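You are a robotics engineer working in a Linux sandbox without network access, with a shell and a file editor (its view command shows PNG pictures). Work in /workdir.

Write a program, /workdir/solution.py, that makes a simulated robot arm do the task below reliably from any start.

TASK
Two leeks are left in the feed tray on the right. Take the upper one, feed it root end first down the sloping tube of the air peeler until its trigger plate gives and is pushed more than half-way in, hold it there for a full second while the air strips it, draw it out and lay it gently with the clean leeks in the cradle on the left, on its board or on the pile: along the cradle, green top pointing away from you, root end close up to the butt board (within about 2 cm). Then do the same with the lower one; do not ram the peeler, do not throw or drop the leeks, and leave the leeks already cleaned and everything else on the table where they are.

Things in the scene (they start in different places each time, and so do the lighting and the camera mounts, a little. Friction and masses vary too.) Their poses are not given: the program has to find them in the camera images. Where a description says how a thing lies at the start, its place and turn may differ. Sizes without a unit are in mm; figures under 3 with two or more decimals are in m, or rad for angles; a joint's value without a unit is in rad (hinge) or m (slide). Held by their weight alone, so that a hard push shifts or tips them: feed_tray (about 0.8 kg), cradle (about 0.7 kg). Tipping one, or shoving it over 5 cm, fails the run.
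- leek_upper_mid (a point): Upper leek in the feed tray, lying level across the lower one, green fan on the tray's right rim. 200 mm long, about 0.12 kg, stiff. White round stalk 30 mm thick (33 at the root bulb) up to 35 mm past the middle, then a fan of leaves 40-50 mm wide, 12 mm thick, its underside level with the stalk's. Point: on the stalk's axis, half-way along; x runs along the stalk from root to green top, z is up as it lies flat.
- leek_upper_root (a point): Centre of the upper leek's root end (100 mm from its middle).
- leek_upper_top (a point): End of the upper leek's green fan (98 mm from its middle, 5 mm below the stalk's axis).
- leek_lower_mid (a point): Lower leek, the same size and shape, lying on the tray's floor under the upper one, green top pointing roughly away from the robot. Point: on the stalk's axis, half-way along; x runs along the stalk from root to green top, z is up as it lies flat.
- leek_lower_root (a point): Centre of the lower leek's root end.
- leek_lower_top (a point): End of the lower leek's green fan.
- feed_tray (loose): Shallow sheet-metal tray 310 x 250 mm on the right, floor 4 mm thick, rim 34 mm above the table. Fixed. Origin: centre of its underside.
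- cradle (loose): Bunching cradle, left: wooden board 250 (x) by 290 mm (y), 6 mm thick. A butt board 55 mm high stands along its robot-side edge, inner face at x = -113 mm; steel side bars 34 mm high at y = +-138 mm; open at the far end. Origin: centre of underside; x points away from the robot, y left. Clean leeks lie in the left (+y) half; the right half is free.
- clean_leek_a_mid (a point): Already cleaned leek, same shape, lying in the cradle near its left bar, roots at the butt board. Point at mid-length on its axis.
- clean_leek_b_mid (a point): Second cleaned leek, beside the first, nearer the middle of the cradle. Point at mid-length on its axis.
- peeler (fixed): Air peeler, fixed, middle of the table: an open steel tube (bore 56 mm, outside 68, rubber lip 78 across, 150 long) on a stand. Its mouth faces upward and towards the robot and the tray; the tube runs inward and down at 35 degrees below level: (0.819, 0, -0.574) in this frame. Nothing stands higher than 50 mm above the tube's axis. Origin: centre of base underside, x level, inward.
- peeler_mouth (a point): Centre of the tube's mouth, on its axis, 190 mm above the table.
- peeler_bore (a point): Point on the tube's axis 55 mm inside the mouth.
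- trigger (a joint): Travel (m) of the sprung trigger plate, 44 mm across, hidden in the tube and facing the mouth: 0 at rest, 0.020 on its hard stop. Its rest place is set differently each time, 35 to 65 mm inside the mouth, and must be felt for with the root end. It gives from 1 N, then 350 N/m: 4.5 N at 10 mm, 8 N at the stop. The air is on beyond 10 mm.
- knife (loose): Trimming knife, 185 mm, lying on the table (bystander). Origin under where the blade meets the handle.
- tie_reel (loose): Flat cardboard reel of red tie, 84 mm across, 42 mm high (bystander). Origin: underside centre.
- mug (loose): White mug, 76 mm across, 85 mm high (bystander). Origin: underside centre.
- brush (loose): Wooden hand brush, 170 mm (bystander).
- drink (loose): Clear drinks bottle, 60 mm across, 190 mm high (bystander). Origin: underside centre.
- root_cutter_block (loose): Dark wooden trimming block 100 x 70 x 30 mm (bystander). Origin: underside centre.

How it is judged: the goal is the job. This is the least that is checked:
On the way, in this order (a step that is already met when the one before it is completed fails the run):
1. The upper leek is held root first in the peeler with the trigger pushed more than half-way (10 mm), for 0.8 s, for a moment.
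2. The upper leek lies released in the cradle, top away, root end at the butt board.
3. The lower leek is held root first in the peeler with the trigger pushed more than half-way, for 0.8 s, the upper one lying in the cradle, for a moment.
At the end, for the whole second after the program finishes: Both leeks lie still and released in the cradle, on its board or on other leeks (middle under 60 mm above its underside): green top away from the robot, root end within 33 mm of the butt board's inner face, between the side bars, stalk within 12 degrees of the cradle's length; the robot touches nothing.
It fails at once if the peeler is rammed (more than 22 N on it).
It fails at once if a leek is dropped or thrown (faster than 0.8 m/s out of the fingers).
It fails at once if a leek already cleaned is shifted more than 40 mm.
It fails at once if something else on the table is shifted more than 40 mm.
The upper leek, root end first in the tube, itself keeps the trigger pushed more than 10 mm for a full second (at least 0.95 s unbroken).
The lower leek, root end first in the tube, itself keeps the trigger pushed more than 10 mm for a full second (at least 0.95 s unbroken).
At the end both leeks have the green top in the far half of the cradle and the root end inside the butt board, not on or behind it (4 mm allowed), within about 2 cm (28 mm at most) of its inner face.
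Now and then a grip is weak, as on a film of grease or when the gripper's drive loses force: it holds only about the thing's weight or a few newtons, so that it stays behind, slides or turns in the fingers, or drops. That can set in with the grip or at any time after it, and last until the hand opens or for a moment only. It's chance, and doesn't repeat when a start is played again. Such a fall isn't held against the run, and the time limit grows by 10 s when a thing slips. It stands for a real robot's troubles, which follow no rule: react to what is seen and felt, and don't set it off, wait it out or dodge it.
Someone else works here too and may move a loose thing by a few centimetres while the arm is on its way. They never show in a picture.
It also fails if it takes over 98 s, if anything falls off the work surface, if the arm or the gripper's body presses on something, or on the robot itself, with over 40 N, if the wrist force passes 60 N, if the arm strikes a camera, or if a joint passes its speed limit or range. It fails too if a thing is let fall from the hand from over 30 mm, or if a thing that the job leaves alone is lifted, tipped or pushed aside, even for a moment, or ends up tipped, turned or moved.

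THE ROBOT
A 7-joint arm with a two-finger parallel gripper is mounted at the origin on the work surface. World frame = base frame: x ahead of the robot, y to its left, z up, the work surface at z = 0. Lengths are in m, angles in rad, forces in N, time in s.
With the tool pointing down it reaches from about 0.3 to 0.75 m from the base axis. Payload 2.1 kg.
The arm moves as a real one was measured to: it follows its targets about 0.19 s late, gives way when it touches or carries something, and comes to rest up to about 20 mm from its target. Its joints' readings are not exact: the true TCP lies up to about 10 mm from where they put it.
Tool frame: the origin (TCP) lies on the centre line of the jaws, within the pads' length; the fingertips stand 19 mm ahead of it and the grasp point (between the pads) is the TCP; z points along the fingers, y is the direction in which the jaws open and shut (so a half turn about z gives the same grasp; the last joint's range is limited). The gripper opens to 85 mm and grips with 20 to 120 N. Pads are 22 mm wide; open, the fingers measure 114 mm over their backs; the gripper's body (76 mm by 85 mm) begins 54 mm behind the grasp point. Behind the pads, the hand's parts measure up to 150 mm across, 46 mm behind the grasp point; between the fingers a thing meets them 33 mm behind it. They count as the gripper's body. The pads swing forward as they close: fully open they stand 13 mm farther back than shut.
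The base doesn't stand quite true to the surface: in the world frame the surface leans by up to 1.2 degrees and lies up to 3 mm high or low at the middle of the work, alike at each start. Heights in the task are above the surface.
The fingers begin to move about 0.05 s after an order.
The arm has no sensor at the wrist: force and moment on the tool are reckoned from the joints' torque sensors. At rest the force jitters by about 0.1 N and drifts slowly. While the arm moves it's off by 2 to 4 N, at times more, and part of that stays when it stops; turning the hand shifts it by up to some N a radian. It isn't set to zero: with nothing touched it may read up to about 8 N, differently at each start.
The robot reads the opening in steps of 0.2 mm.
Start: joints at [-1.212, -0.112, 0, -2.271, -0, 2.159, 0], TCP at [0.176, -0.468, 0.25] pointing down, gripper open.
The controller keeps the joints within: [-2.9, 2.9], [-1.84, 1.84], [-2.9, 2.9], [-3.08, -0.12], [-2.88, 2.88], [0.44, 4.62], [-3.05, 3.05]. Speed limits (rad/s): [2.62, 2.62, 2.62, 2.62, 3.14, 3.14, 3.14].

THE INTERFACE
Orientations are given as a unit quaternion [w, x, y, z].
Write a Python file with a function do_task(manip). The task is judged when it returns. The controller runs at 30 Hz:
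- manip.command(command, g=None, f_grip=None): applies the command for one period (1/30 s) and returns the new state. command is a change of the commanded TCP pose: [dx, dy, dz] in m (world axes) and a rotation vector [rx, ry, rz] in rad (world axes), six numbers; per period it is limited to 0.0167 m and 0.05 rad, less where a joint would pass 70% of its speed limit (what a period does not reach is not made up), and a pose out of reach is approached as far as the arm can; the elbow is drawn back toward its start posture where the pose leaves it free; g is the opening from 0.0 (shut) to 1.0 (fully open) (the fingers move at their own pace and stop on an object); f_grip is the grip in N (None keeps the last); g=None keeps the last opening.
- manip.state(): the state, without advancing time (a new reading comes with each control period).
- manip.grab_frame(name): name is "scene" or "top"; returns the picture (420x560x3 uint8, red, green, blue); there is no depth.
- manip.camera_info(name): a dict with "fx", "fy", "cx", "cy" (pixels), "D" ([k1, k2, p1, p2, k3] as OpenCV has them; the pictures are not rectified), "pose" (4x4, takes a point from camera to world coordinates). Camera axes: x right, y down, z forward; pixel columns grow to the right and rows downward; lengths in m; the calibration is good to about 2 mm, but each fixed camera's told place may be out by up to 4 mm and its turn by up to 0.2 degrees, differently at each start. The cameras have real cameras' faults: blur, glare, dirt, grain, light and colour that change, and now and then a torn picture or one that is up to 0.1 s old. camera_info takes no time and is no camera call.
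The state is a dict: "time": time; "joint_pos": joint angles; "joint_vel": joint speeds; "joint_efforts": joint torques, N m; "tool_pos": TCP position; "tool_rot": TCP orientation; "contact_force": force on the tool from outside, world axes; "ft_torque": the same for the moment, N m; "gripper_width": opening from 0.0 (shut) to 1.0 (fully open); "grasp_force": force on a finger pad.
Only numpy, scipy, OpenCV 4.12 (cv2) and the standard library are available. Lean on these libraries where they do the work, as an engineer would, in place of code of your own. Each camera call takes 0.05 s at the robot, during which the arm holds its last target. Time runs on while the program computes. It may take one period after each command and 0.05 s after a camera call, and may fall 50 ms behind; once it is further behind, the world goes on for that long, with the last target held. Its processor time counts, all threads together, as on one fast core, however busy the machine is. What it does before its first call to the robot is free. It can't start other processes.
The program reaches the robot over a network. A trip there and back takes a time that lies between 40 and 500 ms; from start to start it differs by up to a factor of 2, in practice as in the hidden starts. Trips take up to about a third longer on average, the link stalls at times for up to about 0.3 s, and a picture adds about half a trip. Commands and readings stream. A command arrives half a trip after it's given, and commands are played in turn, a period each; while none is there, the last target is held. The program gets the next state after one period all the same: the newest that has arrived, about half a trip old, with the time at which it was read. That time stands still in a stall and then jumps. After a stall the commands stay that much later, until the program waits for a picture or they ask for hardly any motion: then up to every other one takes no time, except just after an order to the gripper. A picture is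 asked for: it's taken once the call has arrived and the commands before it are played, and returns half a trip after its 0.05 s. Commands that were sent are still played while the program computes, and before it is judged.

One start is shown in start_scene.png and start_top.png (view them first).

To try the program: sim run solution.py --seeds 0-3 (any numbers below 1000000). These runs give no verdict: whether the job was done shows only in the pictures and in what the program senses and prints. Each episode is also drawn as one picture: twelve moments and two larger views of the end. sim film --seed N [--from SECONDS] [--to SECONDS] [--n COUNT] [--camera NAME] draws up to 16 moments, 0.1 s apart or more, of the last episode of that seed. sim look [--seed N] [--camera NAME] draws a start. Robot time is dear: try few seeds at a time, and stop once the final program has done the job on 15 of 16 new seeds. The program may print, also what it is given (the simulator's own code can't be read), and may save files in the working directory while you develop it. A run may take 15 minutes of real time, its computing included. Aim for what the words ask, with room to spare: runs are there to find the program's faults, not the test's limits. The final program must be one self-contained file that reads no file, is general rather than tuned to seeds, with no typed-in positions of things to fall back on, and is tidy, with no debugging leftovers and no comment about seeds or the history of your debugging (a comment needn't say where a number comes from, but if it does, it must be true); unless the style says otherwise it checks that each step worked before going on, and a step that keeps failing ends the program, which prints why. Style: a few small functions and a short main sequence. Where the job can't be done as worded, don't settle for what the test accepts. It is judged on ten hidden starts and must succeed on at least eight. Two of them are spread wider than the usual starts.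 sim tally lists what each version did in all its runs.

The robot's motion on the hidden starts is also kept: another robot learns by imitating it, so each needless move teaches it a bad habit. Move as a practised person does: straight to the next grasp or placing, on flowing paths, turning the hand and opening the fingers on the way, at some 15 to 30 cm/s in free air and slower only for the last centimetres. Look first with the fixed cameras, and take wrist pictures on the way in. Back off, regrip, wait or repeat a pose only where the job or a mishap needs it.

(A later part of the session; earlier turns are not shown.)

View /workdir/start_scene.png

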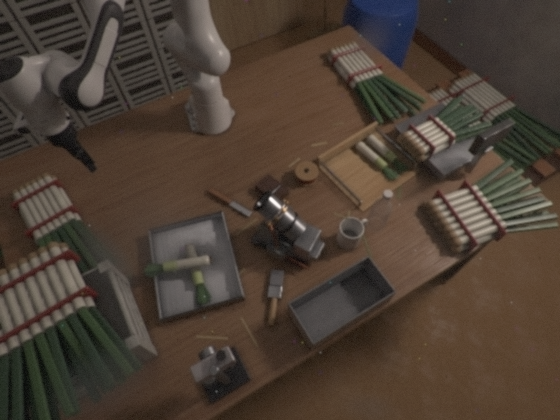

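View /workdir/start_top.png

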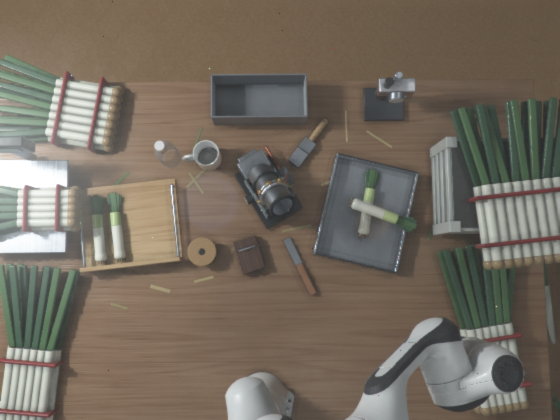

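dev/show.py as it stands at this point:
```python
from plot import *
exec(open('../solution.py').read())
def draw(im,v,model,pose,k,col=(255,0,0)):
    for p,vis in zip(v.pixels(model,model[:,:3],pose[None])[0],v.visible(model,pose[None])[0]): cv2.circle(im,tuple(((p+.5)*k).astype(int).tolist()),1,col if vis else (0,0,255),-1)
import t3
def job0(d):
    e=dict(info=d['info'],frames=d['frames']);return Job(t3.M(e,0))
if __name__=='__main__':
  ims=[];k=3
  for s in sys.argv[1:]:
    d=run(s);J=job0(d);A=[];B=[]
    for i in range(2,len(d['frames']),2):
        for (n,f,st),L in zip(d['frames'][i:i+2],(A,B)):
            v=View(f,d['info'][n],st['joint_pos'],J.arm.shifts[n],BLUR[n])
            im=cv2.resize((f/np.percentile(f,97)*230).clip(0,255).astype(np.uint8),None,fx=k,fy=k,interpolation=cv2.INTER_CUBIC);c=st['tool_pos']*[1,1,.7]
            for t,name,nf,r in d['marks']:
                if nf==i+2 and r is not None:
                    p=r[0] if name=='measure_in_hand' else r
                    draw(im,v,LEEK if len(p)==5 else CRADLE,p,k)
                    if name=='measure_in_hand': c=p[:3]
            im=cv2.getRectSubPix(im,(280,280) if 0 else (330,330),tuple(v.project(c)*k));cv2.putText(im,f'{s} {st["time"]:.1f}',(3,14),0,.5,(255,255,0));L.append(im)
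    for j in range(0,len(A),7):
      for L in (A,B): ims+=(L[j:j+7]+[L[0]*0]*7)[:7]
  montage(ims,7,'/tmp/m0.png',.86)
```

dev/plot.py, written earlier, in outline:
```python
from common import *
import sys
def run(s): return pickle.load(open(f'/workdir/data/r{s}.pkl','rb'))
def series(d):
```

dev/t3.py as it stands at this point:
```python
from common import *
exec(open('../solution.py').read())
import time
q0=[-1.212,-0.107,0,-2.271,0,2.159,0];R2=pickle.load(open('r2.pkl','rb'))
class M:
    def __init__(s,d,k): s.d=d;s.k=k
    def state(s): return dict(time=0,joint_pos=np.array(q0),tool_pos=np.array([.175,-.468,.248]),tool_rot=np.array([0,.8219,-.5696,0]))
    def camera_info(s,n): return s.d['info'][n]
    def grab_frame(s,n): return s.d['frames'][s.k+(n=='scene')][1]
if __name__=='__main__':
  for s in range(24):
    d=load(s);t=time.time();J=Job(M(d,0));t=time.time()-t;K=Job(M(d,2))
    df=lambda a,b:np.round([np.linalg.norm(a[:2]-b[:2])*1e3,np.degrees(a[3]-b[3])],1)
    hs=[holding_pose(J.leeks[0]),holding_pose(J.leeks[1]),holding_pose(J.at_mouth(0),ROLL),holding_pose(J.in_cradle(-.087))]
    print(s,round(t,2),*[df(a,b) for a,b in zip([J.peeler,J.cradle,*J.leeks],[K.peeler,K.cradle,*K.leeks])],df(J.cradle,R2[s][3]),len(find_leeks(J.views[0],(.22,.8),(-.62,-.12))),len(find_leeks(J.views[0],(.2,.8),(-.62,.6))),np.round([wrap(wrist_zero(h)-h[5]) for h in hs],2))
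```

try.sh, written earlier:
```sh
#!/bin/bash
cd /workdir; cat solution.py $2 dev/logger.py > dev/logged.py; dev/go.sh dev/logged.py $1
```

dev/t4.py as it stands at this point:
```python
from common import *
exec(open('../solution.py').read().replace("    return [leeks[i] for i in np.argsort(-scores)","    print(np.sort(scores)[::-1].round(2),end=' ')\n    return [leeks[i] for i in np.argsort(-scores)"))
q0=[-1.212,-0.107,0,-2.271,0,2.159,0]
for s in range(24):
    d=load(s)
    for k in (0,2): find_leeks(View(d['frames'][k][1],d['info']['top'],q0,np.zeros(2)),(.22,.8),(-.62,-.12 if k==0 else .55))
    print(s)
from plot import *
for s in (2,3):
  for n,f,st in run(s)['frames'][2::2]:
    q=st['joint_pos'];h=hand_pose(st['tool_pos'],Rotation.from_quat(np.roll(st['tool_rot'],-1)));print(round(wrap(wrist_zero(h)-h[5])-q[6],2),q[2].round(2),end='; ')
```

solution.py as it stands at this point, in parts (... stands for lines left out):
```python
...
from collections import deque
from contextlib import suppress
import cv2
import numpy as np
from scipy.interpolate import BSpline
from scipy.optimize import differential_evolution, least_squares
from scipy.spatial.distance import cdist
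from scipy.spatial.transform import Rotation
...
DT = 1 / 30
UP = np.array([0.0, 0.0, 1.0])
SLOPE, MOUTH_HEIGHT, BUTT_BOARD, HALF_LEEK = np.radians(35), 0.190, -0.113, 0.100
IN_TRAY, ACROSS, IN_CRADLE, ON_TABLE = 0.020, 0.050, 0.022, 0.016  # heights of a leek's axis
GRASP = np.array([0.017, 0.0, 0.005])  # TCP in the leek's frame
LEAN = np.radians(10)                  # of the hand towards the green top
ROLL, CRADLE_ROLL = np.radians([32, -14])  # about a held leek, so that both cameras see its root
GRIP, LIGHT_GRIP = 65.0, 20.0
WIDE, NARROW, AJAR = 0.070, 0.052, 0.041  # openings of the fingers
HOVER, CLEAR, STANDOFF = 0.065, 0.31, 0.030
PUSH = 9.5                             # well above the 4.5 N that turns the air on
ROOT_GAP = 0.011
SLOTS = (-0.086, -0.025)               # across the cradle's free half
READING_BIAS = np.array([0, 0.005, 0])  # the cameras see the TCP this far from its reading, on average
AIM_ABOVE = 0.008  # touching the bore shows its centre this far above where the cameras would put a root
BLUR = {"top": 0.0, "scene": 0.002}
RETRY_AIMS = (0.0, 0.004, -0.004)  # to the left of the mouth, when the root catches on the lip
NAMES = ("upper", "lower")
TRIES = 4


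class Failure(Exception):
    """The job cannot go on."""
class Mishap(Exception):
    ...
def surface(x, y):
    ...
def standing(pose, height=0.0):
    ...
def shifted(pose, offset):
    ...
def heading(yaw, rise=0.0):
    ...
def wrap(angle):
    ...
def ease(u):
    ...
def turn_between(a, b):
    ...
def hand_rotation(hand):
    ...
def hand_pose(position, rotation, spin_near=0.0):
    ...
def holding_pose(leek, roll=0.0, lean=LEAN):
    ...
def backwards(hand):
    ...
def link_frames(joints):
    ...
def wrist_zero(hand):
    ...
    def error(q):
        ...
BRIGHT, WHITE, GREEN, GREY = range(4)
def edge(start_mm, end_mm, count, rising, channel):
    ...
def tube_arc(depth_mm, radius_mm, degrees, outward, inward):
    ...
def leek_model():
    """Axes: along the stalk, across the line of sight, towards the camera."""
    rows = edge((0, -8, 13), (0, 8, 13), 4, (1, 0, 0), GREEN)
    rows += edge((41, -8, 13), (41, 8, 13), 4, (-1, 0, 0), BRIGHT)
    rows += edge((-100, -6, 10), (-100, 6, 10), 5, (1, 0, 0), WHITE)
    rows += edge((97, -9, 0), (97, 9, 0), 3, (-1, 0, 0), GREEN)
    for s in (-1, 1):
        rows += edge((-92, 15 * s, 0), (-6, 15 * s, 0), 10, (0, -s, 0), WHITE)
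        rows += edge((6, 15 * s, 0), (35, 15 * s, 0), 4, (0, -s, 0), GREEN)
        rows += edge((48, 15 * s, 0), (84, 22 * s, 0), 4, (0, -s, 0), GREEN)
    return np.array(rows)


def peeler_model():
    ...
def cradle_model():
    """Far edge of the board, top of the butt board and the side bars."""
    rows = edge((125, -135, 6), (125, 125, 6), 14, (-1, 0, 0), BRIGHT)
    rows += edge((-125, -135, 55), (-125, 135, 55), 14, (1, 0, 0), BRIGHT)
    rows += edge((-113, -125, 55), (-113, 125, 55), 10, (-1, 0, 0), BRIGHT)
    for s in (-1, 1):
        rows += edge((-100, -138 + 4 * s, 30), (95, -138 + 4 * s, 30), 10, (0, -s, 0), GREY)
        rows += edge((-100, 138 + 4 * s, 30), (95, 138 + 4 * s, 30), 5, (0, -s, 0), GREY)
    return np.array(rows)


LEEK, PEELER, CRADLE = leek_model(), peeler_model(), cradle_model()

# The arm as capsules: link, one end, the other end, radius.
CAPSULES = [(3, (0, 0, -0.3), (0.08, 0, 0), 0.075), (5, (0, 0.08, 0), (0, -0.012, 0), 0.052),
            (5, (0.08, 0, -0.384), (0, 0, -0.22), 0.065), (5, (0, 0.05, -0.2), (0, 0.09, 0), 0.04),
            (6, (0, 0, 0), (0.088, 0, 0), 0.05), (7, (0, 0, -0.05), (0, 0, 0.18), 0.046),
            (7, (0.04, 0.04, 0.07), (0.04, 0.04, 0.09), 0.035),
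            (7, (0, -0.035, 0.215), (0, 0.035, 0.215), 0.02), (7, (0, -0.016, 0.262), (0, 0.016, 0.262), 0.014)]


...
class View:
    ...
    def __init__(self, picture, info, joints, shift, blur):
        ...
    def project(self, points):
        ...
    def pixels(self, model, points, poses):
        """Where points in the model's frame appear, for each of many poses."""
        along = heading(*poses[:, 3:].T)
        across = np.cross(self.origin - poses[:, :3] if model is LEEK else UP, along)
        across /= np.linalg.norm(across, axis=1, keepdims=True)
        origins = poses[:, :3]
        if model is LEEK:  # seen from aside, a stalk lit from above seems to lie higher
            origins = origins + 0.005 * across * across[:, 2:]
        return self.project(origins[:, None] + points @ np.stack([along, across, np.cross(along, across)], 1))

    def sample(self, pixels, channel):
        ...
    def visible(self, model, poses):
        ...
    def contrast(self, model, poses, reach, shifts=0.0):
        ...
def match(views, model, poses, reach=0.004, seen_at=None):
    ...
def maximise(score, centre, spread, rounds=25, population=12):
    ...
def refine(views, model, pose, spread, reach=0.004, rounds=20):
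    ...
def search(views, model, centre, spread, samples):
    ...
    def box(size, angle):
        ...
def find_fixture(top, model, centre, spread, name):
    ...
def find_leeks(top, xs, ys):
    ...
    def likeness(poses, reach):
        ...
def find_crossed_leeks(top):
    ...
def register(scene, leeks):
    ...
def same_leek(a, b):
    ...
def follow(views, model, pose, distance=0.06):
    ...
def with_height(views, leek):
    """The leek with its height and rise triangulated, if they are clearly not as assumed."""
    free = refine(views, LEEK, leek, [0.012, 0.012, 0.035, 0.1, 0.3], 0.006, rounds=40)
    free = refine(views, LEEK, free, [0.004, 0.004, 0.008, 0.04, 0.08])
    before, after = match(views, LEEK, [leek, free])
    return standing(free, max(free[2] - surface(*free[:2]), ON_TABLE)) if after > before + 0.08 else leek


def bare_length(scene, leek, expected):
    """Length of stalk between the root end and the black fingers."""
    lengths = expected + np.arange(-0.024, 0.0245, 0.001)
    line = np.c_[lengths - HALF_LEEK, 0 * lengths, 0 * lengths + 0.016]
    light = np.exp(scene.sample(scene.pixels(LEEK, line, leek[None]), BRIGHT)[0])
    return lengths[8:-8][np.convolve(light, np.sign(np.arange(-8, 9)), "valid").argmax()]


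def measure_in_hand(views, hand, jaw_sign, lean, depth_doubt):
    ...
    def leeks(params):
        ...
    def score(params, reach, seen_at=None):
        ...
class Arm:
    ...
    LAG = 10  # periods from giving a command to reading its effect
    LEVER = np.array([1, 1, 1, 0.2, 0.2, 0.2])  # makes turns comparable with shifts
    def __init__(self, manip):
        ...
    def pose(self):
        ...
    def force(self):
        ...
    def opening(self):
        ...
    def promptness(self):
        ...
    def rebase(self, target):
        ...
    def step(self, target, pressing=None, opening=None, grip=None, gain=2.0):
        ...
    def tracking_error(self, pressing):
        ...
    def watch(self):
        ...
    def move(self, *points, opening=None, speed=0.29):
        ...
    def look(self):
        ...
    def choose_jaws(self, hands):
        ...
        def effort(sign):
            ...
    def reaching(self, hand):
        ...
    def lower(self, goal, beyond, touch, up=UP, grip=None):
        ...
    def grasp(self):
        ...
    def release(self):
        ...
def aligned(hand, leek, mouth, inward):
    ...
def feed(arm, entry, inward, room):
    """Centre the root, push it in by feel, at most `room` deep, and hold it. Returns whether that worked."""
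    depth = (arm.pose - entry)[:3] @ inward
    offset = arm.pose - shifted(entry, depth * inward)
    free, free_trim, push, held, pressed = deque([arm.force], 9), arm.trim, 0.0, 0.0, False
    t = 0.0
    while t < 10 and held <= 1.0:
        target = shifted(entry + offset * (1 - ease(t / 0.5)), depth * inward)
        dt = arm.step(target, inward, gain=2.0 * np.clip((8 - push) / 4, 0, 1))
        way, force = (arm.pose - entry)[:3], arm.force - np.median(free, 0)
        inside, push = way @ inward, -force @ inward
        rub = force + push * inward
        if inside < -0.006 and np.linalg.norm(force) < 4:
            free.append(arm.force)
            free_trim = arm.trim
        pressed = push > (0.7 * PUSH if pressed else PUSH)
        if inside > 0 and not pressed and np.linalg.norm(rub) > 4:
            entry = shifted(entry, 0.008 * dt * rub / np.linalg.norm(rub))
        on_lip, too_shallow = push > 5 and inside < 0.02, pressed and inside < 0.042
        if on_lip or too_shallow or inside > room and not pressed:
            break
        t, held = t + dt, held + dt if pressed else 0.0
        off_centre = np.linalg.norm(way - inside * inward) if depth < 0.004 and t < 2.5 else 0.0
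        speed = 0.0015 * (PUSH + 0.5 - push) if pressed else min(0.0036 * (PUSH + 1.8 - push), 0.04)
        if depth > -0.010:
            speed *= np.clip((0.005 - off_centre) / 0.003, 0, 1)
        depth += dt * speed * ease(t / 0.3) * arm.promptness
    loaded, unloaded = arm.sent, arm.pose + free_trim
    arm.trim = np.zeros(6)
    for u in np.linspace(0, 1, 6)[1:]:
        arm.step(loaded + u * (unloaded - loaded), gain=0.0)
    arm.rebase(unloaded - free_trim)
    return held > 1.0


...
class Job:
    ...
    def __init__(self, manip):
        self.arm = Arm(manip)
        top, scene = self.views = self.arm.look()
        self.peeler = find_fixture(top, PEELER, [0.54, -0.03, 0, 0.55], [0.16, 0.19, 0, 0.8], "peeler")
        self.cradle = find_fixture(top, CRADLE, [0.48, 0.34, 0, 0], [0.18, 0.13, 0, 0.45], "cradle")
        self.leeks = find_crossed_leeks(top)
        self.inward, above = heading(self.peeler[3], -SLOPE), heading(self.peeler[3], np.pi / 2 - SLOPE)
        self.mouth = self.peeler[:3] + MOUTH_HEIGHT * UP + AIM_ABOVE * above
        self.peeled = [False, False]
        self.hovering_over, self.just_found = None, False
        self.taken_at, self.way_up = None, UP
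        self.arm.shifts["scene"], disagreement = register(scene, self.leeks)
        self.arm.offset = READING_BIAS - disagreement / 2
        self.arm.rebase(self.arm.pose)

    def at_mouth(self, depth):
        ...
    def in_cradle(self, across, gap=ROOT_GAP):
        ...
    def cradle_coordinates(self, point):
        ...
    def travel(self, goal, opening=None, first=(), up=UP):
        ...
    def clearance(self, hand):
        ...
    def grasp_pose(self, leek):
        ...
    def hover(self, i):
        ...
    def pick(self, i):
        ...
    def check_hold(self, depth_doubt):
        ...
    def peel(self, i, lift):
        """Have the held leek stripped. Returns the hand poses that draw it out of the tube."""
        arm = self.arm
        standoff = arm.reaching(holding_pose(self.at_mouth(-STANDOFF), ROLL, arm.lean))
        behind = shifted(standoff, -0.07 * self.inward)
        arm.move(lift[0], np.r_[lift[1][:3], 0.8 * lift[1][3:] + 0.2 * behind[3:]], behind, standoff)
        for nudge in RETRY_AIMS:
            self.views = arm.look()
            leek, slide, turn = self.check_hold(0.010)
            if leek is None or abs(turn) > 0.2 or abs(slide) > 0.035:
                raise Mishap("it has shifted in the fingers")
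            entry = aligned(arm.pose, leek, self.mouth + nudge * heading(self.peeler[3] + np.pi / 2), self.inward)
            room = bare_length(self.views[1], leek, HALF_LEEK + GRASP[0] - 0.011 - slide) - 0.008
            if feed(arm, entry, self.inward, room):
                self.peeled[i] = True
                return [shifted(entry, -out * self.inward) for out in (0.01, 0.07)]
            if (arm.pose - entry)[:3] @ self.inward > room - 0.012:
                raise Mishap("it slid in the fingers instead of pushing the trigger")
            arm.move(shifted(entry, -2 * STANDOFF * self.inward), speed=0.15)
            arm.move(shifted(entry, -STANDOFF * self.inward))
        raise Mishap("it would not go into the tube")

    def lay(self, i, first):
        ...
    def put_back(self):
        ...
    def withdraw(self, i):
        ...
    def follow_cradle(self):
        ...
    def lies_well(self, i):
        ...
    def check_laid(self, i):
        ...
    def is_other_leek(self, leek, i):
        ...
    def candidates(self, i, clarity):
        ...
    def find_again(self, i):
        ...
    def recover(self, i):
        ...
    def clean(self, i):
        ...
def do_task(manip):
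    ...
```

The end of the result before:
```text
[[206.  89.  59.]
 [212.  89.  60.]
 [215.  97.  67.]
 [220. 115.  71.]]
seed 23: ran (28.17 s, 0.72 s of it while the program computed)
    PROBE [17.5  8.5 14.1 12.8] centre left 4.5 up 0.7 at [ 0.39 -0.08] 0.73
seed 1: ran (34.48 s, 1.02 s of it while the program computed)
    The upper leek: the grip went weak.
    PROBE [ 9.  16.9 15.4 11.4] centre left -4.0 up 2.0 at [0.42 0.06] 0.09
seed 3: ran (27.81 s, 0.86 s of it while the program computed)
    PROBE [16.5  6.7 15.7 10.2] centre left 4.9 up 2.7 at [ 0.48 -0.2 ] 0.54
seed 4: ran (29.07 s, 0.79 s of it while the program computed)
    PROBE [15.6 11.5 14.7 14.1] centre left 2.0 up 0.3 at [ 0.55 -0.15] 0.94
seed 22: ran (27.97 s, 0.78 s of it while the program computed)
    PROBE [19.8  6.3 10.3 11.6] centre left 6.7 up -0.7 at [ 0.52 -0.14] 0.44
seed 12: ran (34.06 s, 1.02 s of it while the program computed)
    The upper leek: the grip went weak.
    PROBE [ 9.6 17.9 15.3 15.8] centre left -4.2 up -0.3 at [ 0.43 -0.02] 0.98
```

```bash
cd /workdir/dev; cat > t12.py <<'E'
from show import *
ims=[];k=8
for s in sys.argv[1:]:
    d=run(s);J=job0(d);left=heading(J.peeler[3]+np.pi/2)
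    t,name,nf,r=[m for m in d['marks'] if m[1]=='measure_in_hand' and m[3][0][2]>.2][-1]
    V=[View(f,d['info'][n],st['joint_pos'],J.arm.shifts[n],BLUR[n]) for n,f,st in d['frames'][nf-2:nf]]
    root=r[0][:3]-.1*heading(*r[0][3:])
    o=np.arange(-8,8.1,.25)/1e3;lat=lambda v,m,p,rows:o[v.contrast(m,np.array([shifted(p,x*left) for x in o]),.004)[:,rows].mean(1).argmax()]*1e3
    stalk=[16,17,18,19,34,35,36,37]
    q=d['frames'][nf-1][2]['joint_pos'];T,c,p,F,M,w,gf,Q=series(d)
    print(s,'ring',lat(J.views[0],PEELER,J.peeler,slice(0,24)),'root top',lat(V[0],LEEK,r[0],stalk),'scene',lat(V[1],LEEK,r[0],stalk),'yaw err',np.degrees(wrap(r[0][3]-J.peeler[3]-np.pi)).round(1),'lat',round((root-J.mouth)@left*1e3,1),'dq',(Q[np.searchsorted(T,t+5)]-q).round(2),'moved',((d['frames'][nf-1][2]['tool_pos']-d['frames'][nf-2][2]['tool_pos'])*1e3).round(1))
    for v,(n,f,st) in zip(V,d['frames'][nf-2:nf]):
        im=cv2.resize((f/np.percentile(f,99)*280).clip(0,255).astype(np.uint8),None,fx=k,fy=k,interpolation=cv2.INTER_CUBIC);draw(im,v,LEEK,r[0],k);draw(im,v,PEELER,J.peeler,k,(0,255,0))
        ims.append(cv2.getRectSubPix(im,(480,480),tuple(v.project(root)*k)))
montage(ims,4,'/tmp/m0.png')
E
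python3 t12.py 23 1 3 4 22 12; python3 plot.py 12 3 13
```

View /tmp/m0.png

```text
23 ring 0.25 root top 0.75 scene -2.5 yaw err 3.6 lat 13.1 dq [ 0.13  0.54  0.03  0.3  -0.38 -0.18  0.53] moved [ 0.3  0.4 -0.8]
1 ring 0.25 root top 1.75 scene -0.25 yaw err 2.0 lat 1.9 dq [ 0.46  0.36 -0.48  0.29 -0.08 -0.01  0.06] moved [-0.  -0.2  0.3]
3 ring 1.25 root top -1.5 scene 1.5 yaw err 4.2 lat 15.3 dq [ 0.43  0.37 -0.27  0.29 -0.12 -0.17  0.25] moved [-0.3 -0.7  0.1]
4 ring 0.75 root top -1.25 scene 0.25 yaw err 1.4 lat 17.6 dq [ 0.46  0.3  -0.28  0.22 -0.15 -0.14  0.27] moved [0.1 0.2 0.2]
22 ring 0.75 root top -4.25 scene 2.75 yaw err 2.9 lat 15.4 dq [ 0.58  0.43 -0.48  0.38 -0.04 -0.14  0.14] moved [-0.1 -0.1  0.1]
12 ring 0.5 root top 3.5 scene -1.75 yaw err 2.1 lat 3.8 dq [ 0.3   0.43 -0.1   0.24 -0.33 -0.19  0.48] moved [ 0.1 -0.1 -0.1]
```

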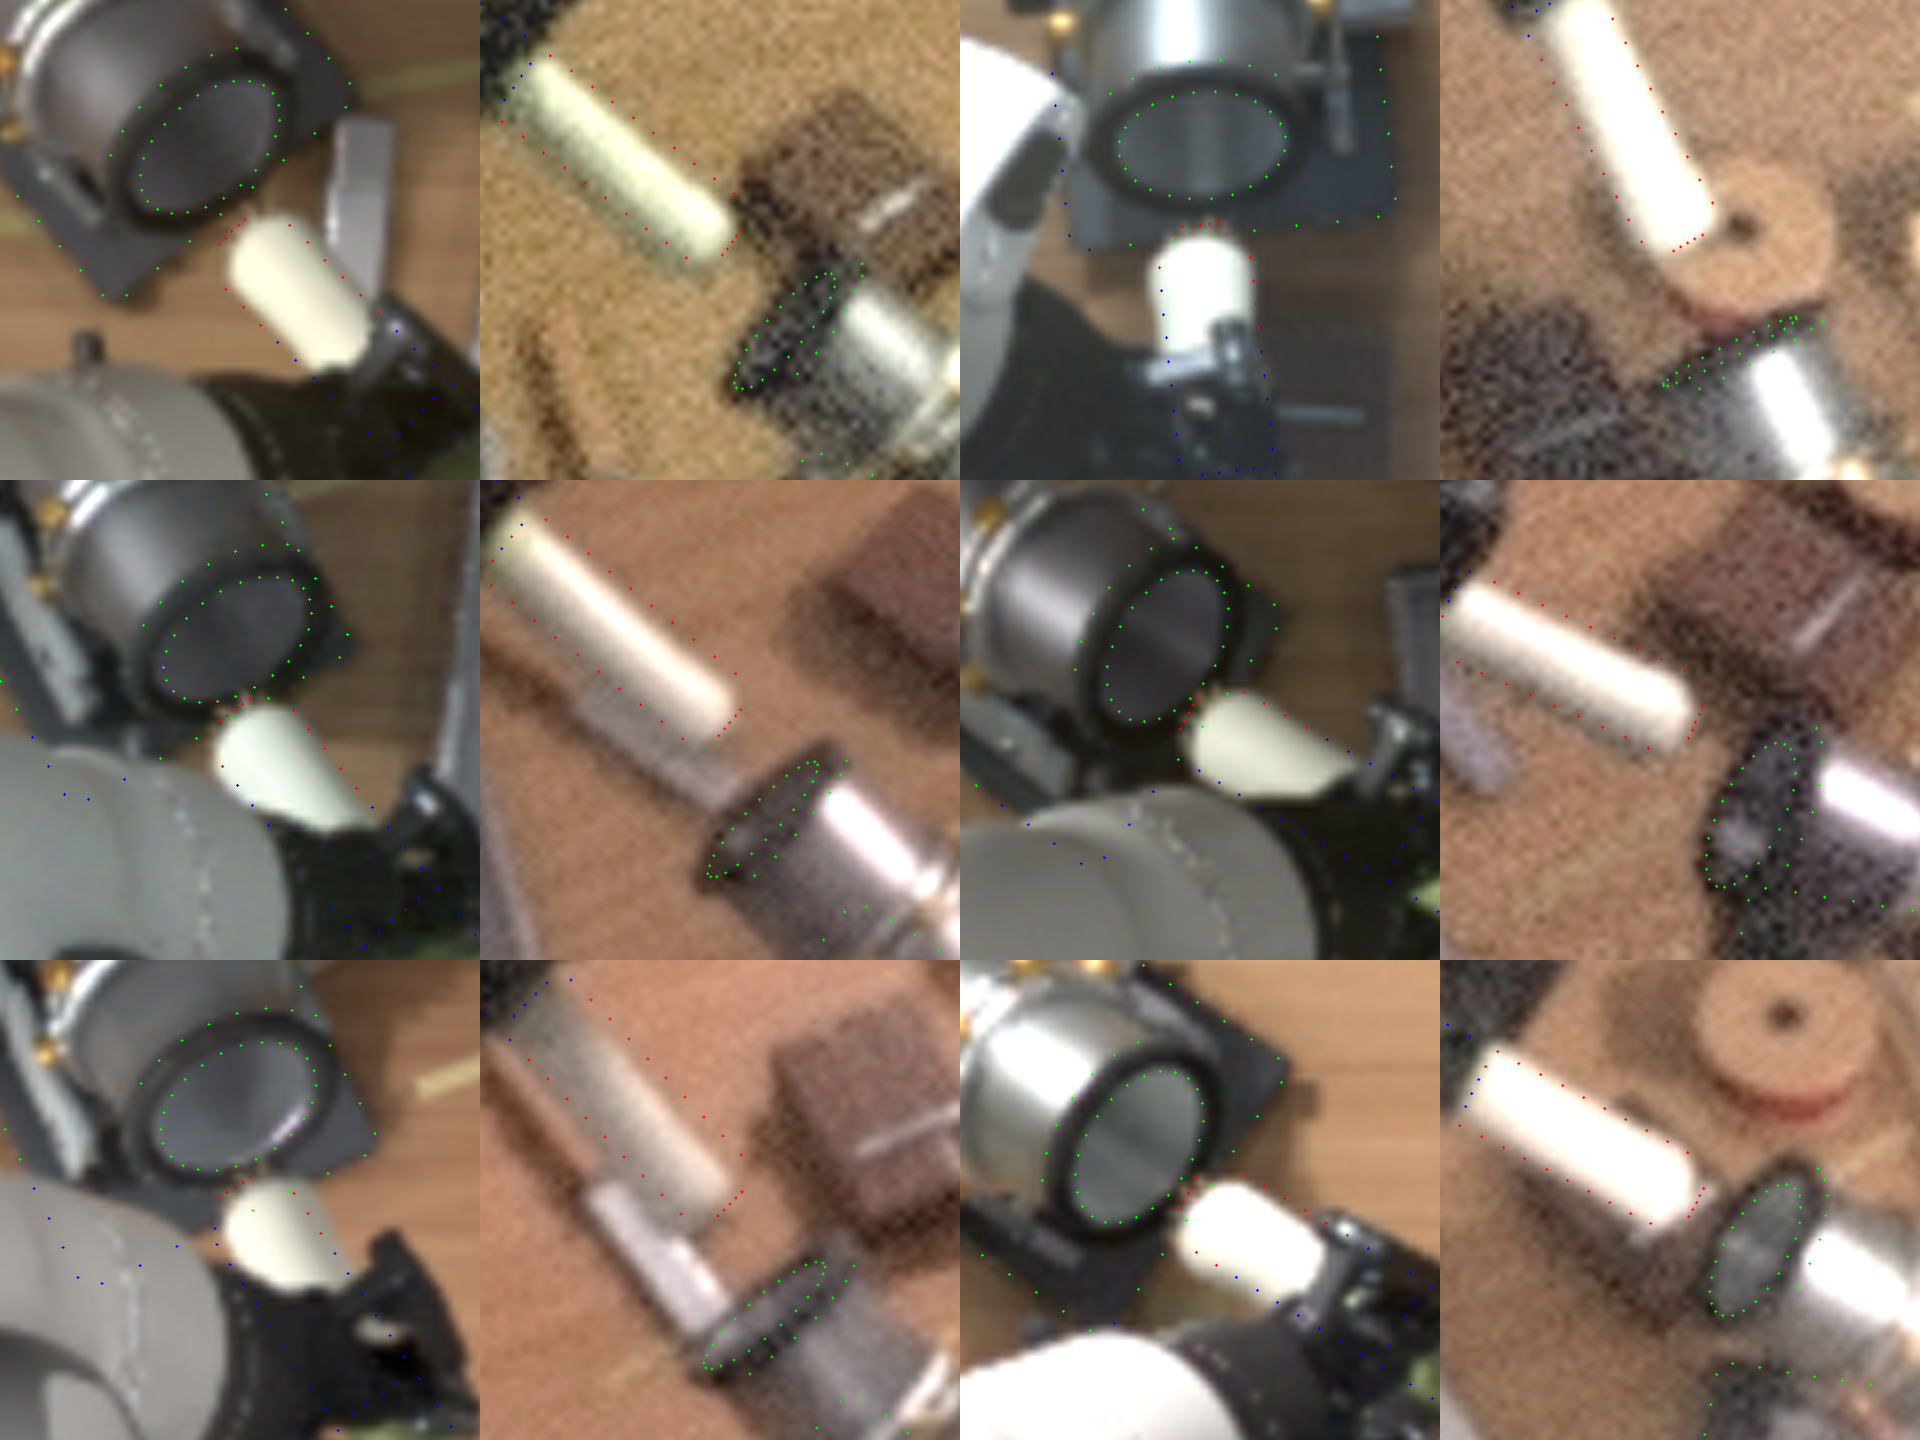

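```bash
cd /workdir; python3 - <<'E'
s=open('solution.py').read()
def rep(a,b):
    global s
    assert s.count(a)==1,a
    s=s.replace(a,b)
rep('''    rows += edge((-100, -6, 10), (-100, 6, 10), 5, (1, 0, 0), WHITE)
''','''    for a in np.radians([-60, -40, -20, 0, 20, 40, 60]):
        rows += [[-0.087 - 0.012 * np.cos(a), 0.016 * np.sin(a), 0.006 * np.cos(a), np.cos(a), -np.sin(a), 0, WHITE]]
''')
rep("edge((-92, 15 * s, 0), (-6, 15 * s, 0), 10,","edge((-86, 15 * s, 0), (-6, 15 * s, 0), 10,")
rep('''def bare_length(''','''def pinpoint_root(views, leek):
    """The leek shifted so that its root end alone fits best in both views."""
    near_root = [(v, v.visible(LEEK, leek[None])[0] & (LEEK[:, 0] < -0.055)) for v in views]

    def score(shifts):
        poses = leek + np.c_[shifts, np.zeros((len(shifts), 2))]
        fit = sum(v.contrast(LEEK, poses, 0.003)[:, rows].sum(1) for v, rows in near_root) / 30
        return fit - 0.02 * (shifts ** 2).sum(1) / 0.005 ** 2

    return shifted(leek, maximise(score, np.zeros(3), 0.008))


def bare_length(''')
open('solution.py','w').write(s)
E
cd dev; mkdir -p ../data/probe; for s in 23 1 3 4 22 12 8 11 5 6 7; do cp ../data/r$s.pkl ../data/probe/; done
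cat > t13.py <<'E'
from plot import *
import t3
np.set_printoptions(suppress=True,precision=1,linewidth=200)
src=open('../solution.py').read()
# seed: [(index among mouth measurements, left, up incl. aim)]
T={23:[(-1,4.5,8.7)],1:[(-1,-4,10)],3:[(-1,4.9,10.7)],4:[(-1,2,8.3)],22:[(-1,6.7,7.3)],12:[(-1,-4.2,7.7)],8:[(2,0,9)],11:[(0,0,7.7)],5:[(0,-.3,11),(1,-2.4,11)],6:[(0,1.7,9),(1,2.3,9)],7:[(0,.7,8),(1,3.5,9)]}
def ev(reps,pin):
  s=src
  for a,b in reps: assert a in s,a;s=s.replace(a,b)
  G={};exec(s,G);E=[]
  for s in T:
    d=pickle.load(open(f'../data/probe/r{s}.pkl','rb'));J=G['Job'](t3.M(dict(info=d['info'],frames=d['frames']),0))
    left=np.cross(G['UP'],J.inward);left/=np.linalg.norm(left);B=np.array([J.inward,left,np.cross(J.inward,left)])
    Ms=[m for m in d['marks'] if m[1]=='measure_in_hand' and m[3][0][2]>.2];root=lambda p:p[:3]-.1*G['heading'](*p[3:])
    for i,l,u in T[s]:
        t,name,nf,r=Ms[i];V=[G['View'](f,d['info'][n],st['joint_pos'],J.arm.shifts[n],G['BLUR'][n]) for n,f,st in d['frames'][nf-2:nf]];J.arm.state=d['frames'][nf-1][2];h=J.arm.pose
        sign=1 if abs(G['wrap'](h[5]-r[0][3]))<1.5 else -1;n=G['measure_in_hand'](V,h,sign,G['LEAN'],.01)[0]
        if pin: n=G['pinpoint_root'](V,n)
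        E.append(B@(root(n)-root(r[0]))*1e3+[0,l,u])
  E=np.array(E);print(reps,pin,'mean',E.mean(0),'std',E.std(0),'\n  left',E[:,1],'\n  up  ',E[:,2])
if __name__=='__main__':
  ev([],0);ev([],1);ev([("0.02 * (shifts","0.005 * (shifts")],1);ev([("0.005 * across","0.0 * across")],1);ev([("0.18), 0.046","0.18), 0.04"),("(0, -0.012, 0), 0.052","(0, -0.005, 0), 0.048")],1);ev([('"scene": 0.002','"scene": 0.0')],1)
E
python3 t13.py
```

```text
[] 0 mean [1.  0.1 9.4] std [0.8 3.6 1.5] 
  left [ 4.2 -3.3  5.   1.7  6.8 -6.6 -3.6  0.  -2.2 -3.3  0.1 -0.1  0.3  1.8] 
  up   [ 8.4 10.9 12.4 10.2  9.1 10.3 10.8  8.3  9.9  9.8  9.   9.7  6.4  7.2]
[] 1 mean [1.2 0.2 9. ] std [0.8 3.3 1.4] 
  left [ 4.4 -3.3  5.6  1.6  7.  -3.6 -2.2 -0.1 -2.6 -3.4 -0.3 -0.3 -1.1  0.9] 
  up   [ 8.   9.9 12.   9.6  9.3  8.6 10.1  6.9 10.   9.8  8.7  9.6  6.7  7.6]
[('0.02 * (shifts', '0.005 * (shifts')] 1 mean [1.5 0.2 8.7] std [1.2 3.1 1.8] 
  left [ 4.6 -3.1  5.9  1.5  5.7 -2.6 -1.7  0.1 -2.7 -3.3 -0.7  0.3 -1.9  0.7] 
  up   [ 6.7  8.9 11.5  9.5 12.   6.2  9.7  5.8 10.2  9.1  9.   8.4  7.5  7.7]
[('0.005 * across', '0.0 * across')] 1 mean [1.6 0.5 9.6] std [0.8 3.3 1.6] 
  left [ 4.6 -2.6  5.6  1.6  7.9 -2.4 -2.1 -0.1 -2.1 -3.3 -0.2  0.3 -0.8  0.6] 
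  up   [ 9.   9.5 13.1 10.9  9.2  9.1 11.   7.1 11.2 10.4  9.4  9.1  7.8  7.6]
[('0.18), 0.046', '0.18), 0.04'), ('(0, -0.012, 0), 0.052', '(0, -0.005, 0), 0.048')] 1 mean [1.2 0.3 9.1] std [1.  3.  1.5] 
  left [ 4.3 -2.9  5.7  1.8  5.9 -3.6 -1.5 -0.1 -2.  -3.3 -0.2  0.3 -0.9  1.2] 
  up   [ 8.4  9.3 12.5  9.6 10.9  9.1  9.7  6.9  9.8  9.9  8.7  9.   6.8  7.4]
[('"scene": 0.002', '"scene": 0.0')] 1 mean [1.5 0.  8.5] std [1.  3.2 1.6] 
  left [ 4.1 -3.3  5.5  1.2  6.2 -4.2 -2.2  0.1 -2.6 -3.6 -0.7  0.  -1.   1. ] 
  up   [ 6.5  8.8 11.6  9.   9.8  8.5  9.9  5.9 11.   9.1  7.9  7.5  6.6  7.6]
```

```bash
cd /workdir/dev; python3 - <<'E'
from t13 import *
G={};exec(src,G);ims=[]
for s in (23,1,3,4,22,12):
    d=pickle.load(open(f'../data/probe/r{s}.pkl','rb'));J=G['Job'](t3.M(dict(info=d['info'],frames=d['frames']),0))
    left=np.cross(G['UP'],J.inward);left/=np.linalg.norm(left);B=np.array([J.inward,left,np.cross(J.inward,left)])
    t,name,nf,r=[m for m in d['marks'] if m[1]=='measure_in_hand' and m[3][0][2]>.2][-1]
    R=lambda st:G['Rotation'].from_quat(np.roll(st['tool_rot'],-1));st=d['frames'][nf-1][2];root=r[0][:3]-.1*G['heading'](*r[0][3:]);loc=R(st).inv().apply(root-st['tool_pos']-J.arm.offset)
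    P=lambda st:B@(st['tool_pos']+J.arm.offset+R(st).apply(loc)-J.mouth)*1e3
    t1=d['frames'][nf-2][2]['time'];S=[l[2] for l in d['log'] if t1-1<l[2]['time']<t1][::-4][::-1]+[f[2] for f in d['frames'][nf-2:nf]]
    print(s,[(round(x['time']-t1,2),P(x)[1].round(1).item()) for x in S])
    S=[l[2] for l in d['log'] if l[2]['time']>t];tt=np.array([x['time'] for x in S]);F=np.array([B@x['contact_force'] for x in S])
    ims.append(np.vstack([panel(tt,np.array([P(x) for x in S])*[.2,1,1],str(s),940,200),panel(tt,(F-F[25:40].mean(0)).clip(-6,6),'F',940,200)]))
montage(ims,2,'/tmp/p.png')
E
```

View /tmp/p.png

```text
23 [(-0.95, 16.1), (-0.83, 14.7), (-0.67, 13.8), (-0.55, 13.2), (-0.42, 13.2), (0.0, 12.8), (0.2, 13.1)]
1 [(-0.97, -9.6), (-0.83, 4.6), (-0.71, 6.7), (-0.57, 2.4), (-0.43, -0.5), (-0.3, -0.3), (-0.17, 1.2), (0.0, 2.0), (0.17, 1.9)]
3 [(-0.91, -44.0), (-0.77, -18.1), (-0.67, 1.7), (-0.52, 18.1), (-0.38, 18.8), (-0.25, 17.4), (0.0, 15.9), (0.18, 15.3)]
4 [(-0.93, -1.3), (-0.81, 12.6), (-0.67, 20.7), (-0.54, 20.9), (-0.4, 19.0), (0.0, 17.6), (0.19, 17.6)]
22 [(-0.82, 22.9), (-0.68, 21.9), (-0.55, 17.6), (-0.42, 15.1), (0.0, 15.5), (0.18, 15.4)]
12 [(-0.88, -35.3), (-0.74, -15.1), (-0.61, 0.3), (-0.48, 6.8), (-0.34, 6.2), (-0.21, 5.2), (0.0, 4.0), (0.14, 3.8)]
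```

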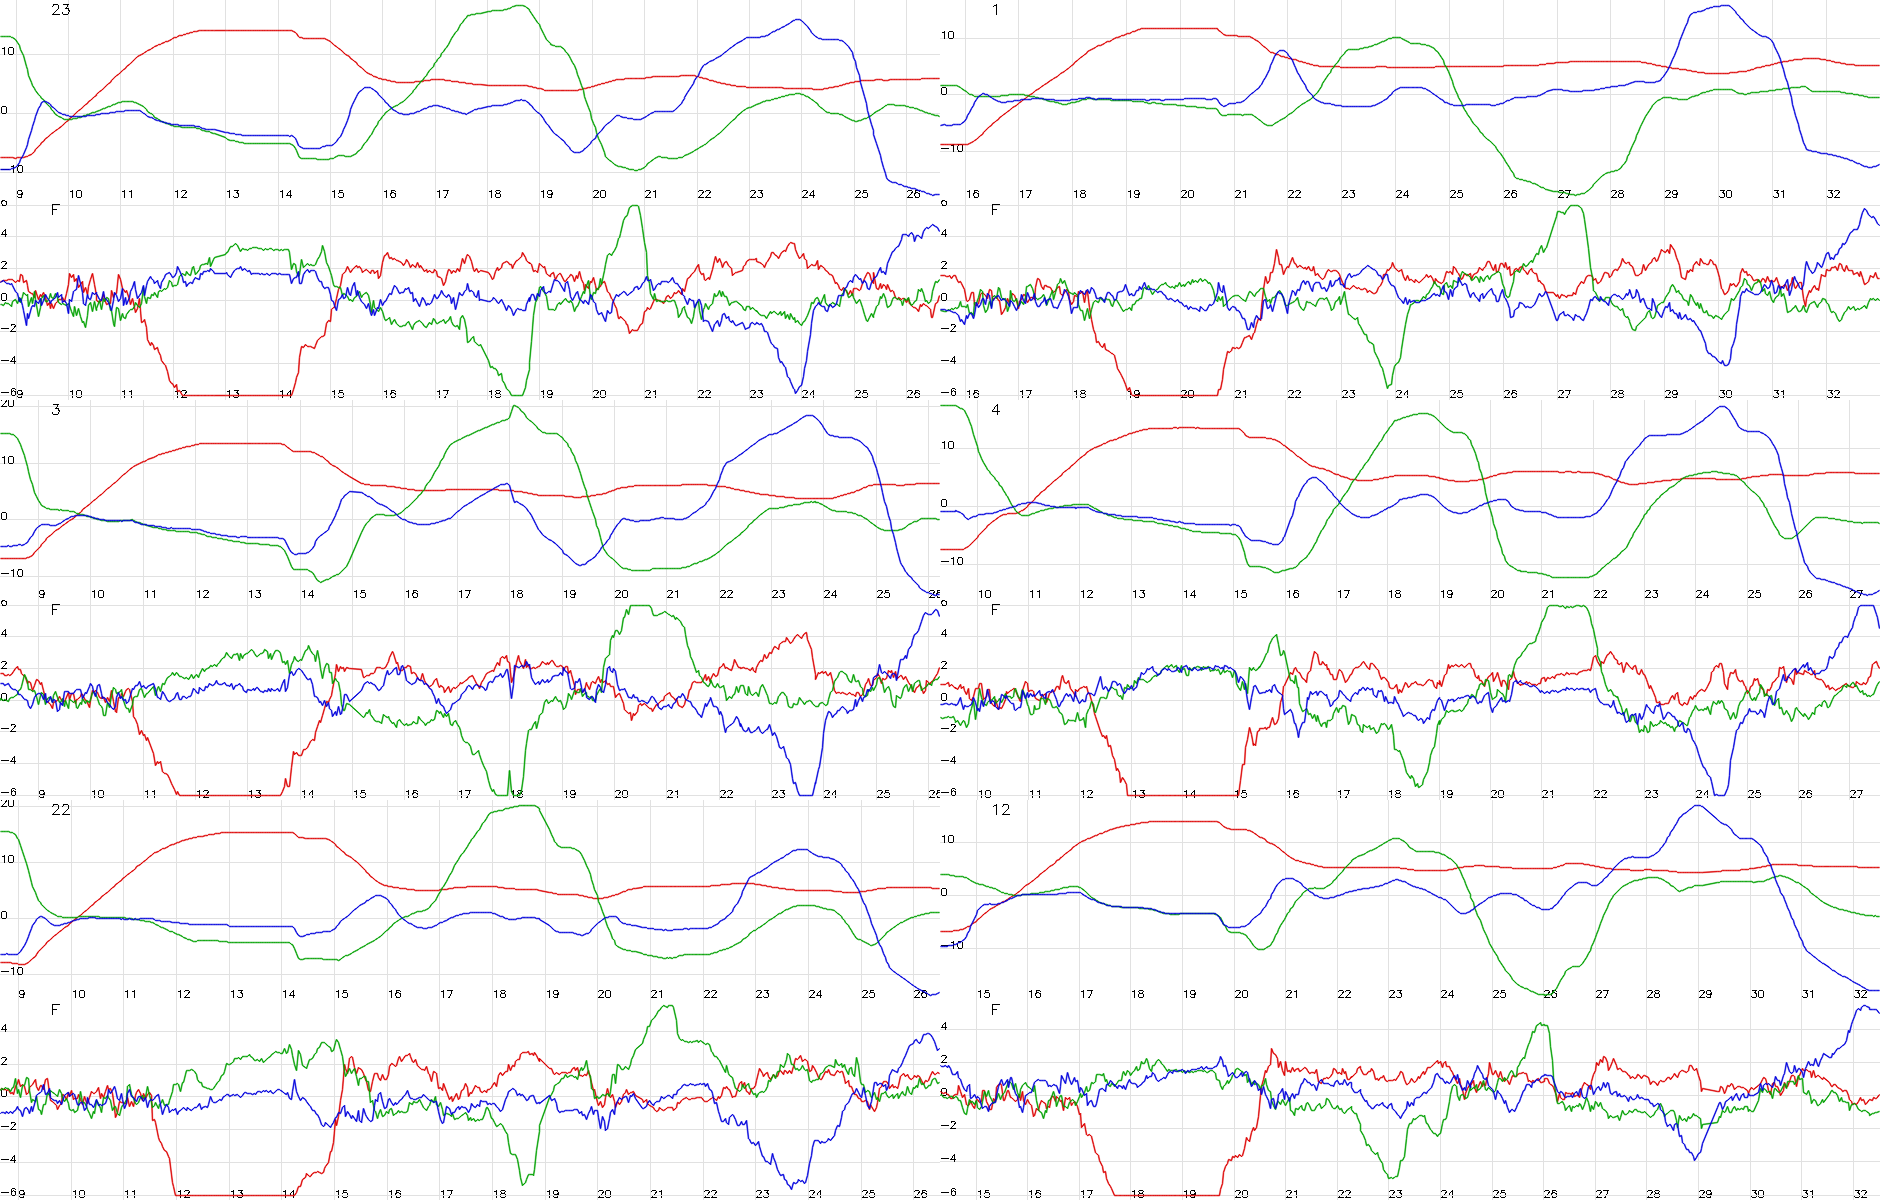

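```bash
cd /workdir; python3 - <<'E'
s=open('solution.py').read()
def rep(a,b):
    global s
    assert s.count(a)==1,a
    s=s.replace(a,b)
i=s.index("def pinpoint_root");j=s.index("def bare_length");s=s[:i]+s[j:]
rep('''        self.inward, above = heading(self.peeler[3], -SLOPE), heading(self.peeler[3], np.pi / 2 - SLOPE)
        self.mouth = self.peeler[:3] + MOUTH_HEIGHT * UP + AIM_ABOVE * above
''','''        self.inward, mouth = heading(self.peeler[3], -SLOPE), self.peeler[:3] + MOUTH_HEIGHT * UP
        above = np.cross(np.cross(self.inward, top.origin - mouth), self.inward)
        self.mouth = mouth + AIM_ABOVE * above / np.linalg.norm(above)
''')
rep("AIM_ABOVE = 0.008","AIM_ABOVE = 0.009")
rep("pressed = push > (0.7 * PUSH if pressed else PUSH)","pressed = push > (0.7 * PUSH if pressed or inside > room - 0.002 else PUSH)")
rep("        if depth > -0.010:\n","        if inside > room - 0.002 and pressed:\n            speed = min(speed, 0.0)\n        if depth > -0.010:\n")
rep("- 0.011 - slide) - 0.008","- 0.011 - slide) - 0.006")
rep("RETRY_AIMS = (0.0, 0.004, -0.004)","RETRY_AIMS = (0.0, 0.005, -0.005)")
open('solution.py','w').write(s)
E
F="grep -v -e register -e drawn -e with_height -e bare_l"
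for s in 0 7 14; do dev/try.sh $s dev/f_C.py | $F; done
```

```text
seed 0: ran (15.49 s, 1.56 s of it while the program computed)
  peaks (forces smoothed over 0.04 s; joint_speed as a share of its limit): {'wrist_N': 4.86, 'joint_speed': 0.66}
  printed:
    4.7 lower False [ 2.  -1.4  1.5  1.5  0.4 -7.2]
    5.3 grasp True 28.1 64
    8.5 measure_in_hand slide 5 turn -1.2 score 0.59 rooterr [ 5.4 -4.4  0.5] vis [24, 47] jaw 1 q7 2.60
    11.4 INJECT [ 0.57 -0.17  0.24]
    The upper leek: the grip went weak.
    13.9 find_leeks [([0.53, 0.37, 0.0], 0.89), ([0.53, 0.42, 0.06], 0.88), ([0.57, -0.16, -0.79], 0.85), ([0.41, -0.63, 1.61], 0.48), ([0.83, 0.47, 2.98], 0.47)]
    14.1 lies_well False gap 71.5 across -404.9 yaw -47.3
    Stopped: a leek lies too close to the peeler to be grasped.
1 run

seed 7: ran (37.87 s, 2.58 s of it while the program computed)
  peaks (forces smoothed over 0.04 s; joint_speed as a share of its limit): {'wrist_N': 4.29, 'joint_speed': 0.61}
  printed:
    5.0 lower False [ 1.7 -0.9  1.3  0.9  0.7 -9. ]
    5.5 grasp True 28.1 64
    The upper leek: the grip went weak.
    7.0 lower False [ 0.6 -0.4  2.   0.  -0.8 -3.4]
    8.8 lies_well False gap 219.2 across -622.7 yaw -95.0
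    11.3 lower False [0.4 0.2 1.2 5.4 3.4 0.6]
    11.7 grasp True 28.1 64
    14.9 measure_in_hand slide 4 turn -0.7 score 0.56 rooterr [ 4.1 -3.6  0.4] vis [26, 48] jaw 1 q7 2.47
    18.2 INJECT [ 0.54 -0.09  0.23]
    The upper leek: the grip went weak.
    20.8 find_leeks [([0.4, 0.38, -0.07], 0.89), ([0.41, 0.44, 0.02], 0.88), ([0.53, -0.29, 0.06], 0.69), ([0.81, 0.47, -3.29], 0.52), ([0.38, 0.55, -2.88], 0.49)]
    23.6 find_leeks [([0.47, -0.08, -1.46], 0.94), ([0.4, 0.38, -0.07], 0.89), ([0.41, 0.44, 0.02], 0.88), ([0.53, -0.29, 0.07], 0.85), ([0.39, 0.55, -2.85], 0.5)]
    23.7 lies_well False gap 168.3 across -338.2 yaw -83.5
    27.9 lower False [-0.7  1.4  3.9 -2.2  1.3  1.9]
    28.3 grasp True 27.9 64
    The upper leek: the grip went weak.
    29.7 lower False [ 2.9 -0.9  2.2  1.1 -3.3 -1.9]
    31.6 lies_well False gap 164.6 across -345.1 yaw -80.9
    34.0 lower False [ -2.3  -2.1   1.5 -11.4  13.1 -13.9]
    34.5 grasp True 28.1 63
    The upper leek: the grip went weak.
    34.7 lower False [  2.8   0.5   0.6 -11.7   3.5  -1.5]
    36.5 lies_well False gap 162.4 across -343.8 yaw -79.0
    Stopped: the upper leek went wrong 4 times.
1 run

seed 14: ran (76.12 s, 2.92 s of it while the program computed)
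  peaks (forces smoothed over 0.04 s; joint_speed as a share of its limit): {'wrist_N': 11.33, 'joint_speed': 0.58}
  printed:
    4.5 lower False [ 1.8 -1.4  1.3  1.8  0.3 -4.8]
    5.0 grasp True 28.2 63
    The upper leek: the grip went weak.
    11.5 lower True [ 0.6 -1.1 10.   7.3  0.7  2.6]
    13.4 lies_well False gap 96.9 across -689.0 yaw -71.0
    16.0 lower False [ 0.6 -0.8  1.5 -0.6  3.4 -4.6]
    16.4 grasp True 28.2 63
    20.0 measure_in_hand slide 7 turn -3.3 score 0.64 rooterr [ 6.7 -3.2  5.2] vis [30, 44] jaw 1 q7 2.50
    24.4 INJECT [ 0.53 -0.07  0.23]
    The upper leek: the grip went weak.
    27.1 find_leeks [([0.52, 0.41, -0.24], 0.87), ([0.53, 0.47, -0.25], 0.86), ([0.41, -0.31, 0.16], 0.85), ([0.77, -0.19, -0.83], 0.54), ([0.33, -0.56, 0.29], 0.51)]
    30.0 find_leeks [([0.43, -0.08, -2.01], 0.9), ([0.41, -0.31, 0.16], 0.86), ([0.52, 0.41, -0.24], 0.86), ([0.53, 0.47, -0.24], 0.85), ([0.76, -0.19, -0.93], 0.51)]
    30.0 lies_well False gap 138.2 across -377.5 yaw -103.9
    34.1 lower False [ 1.9  2.9  0.7 -1.5  2.9 -0.4]
    34.5 grasp True 27.9 65
    37.4 measure_in_hand slide 1 turn -0.1 score 0.58 rooterr [ 0.8 -3.   1.7] vis [26, 45] jaw 1 q7 2.51
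    42.8 feed True depth 79 room 101 F [-6.5 -3.2  5.6]
    47.3 measure_in_hand slide -9 turn -3.5 score 0.57 rooterr [-8.6 -2.   8.1] vis [23, 33] jaw 1 q7 0.85
    49.5 lower True [-4.7 -2.5 -1.9  6.2 -0.3 -0.6]
    54.0 lies_well True gap 8.3 across -3.6 yaw -3.4
    55.7 lower False [-1.8  2.4  5.3  6.6 -4.5  4.7]
    56.4 grasp True 27.9 64
    60.3 measure_in_hand slide 2 turn -4.6 score 0.62 rooterr [ 2.6 -3.1  7.4] vis [28, 47] jaw 1 q7 2.53
    65.8 feed True depth 76 room 100 F [-6.2 -3.4  4.9]
    70.2 measure_in_hand slide -12 turn -3.8 score 0.48 rooterr [-11.5  -2.9   9.4] vis [25, 35] jaw 1 q7 0.87
    72.7 lower True [-3.5 -1.5 -0.7  8.6 -1.1  0.5]
    74.7 lies_well True gap 10.9 across 0.1 yaw -2.5
    Both leeks are peeled and lie in the cradle.
1 run
```

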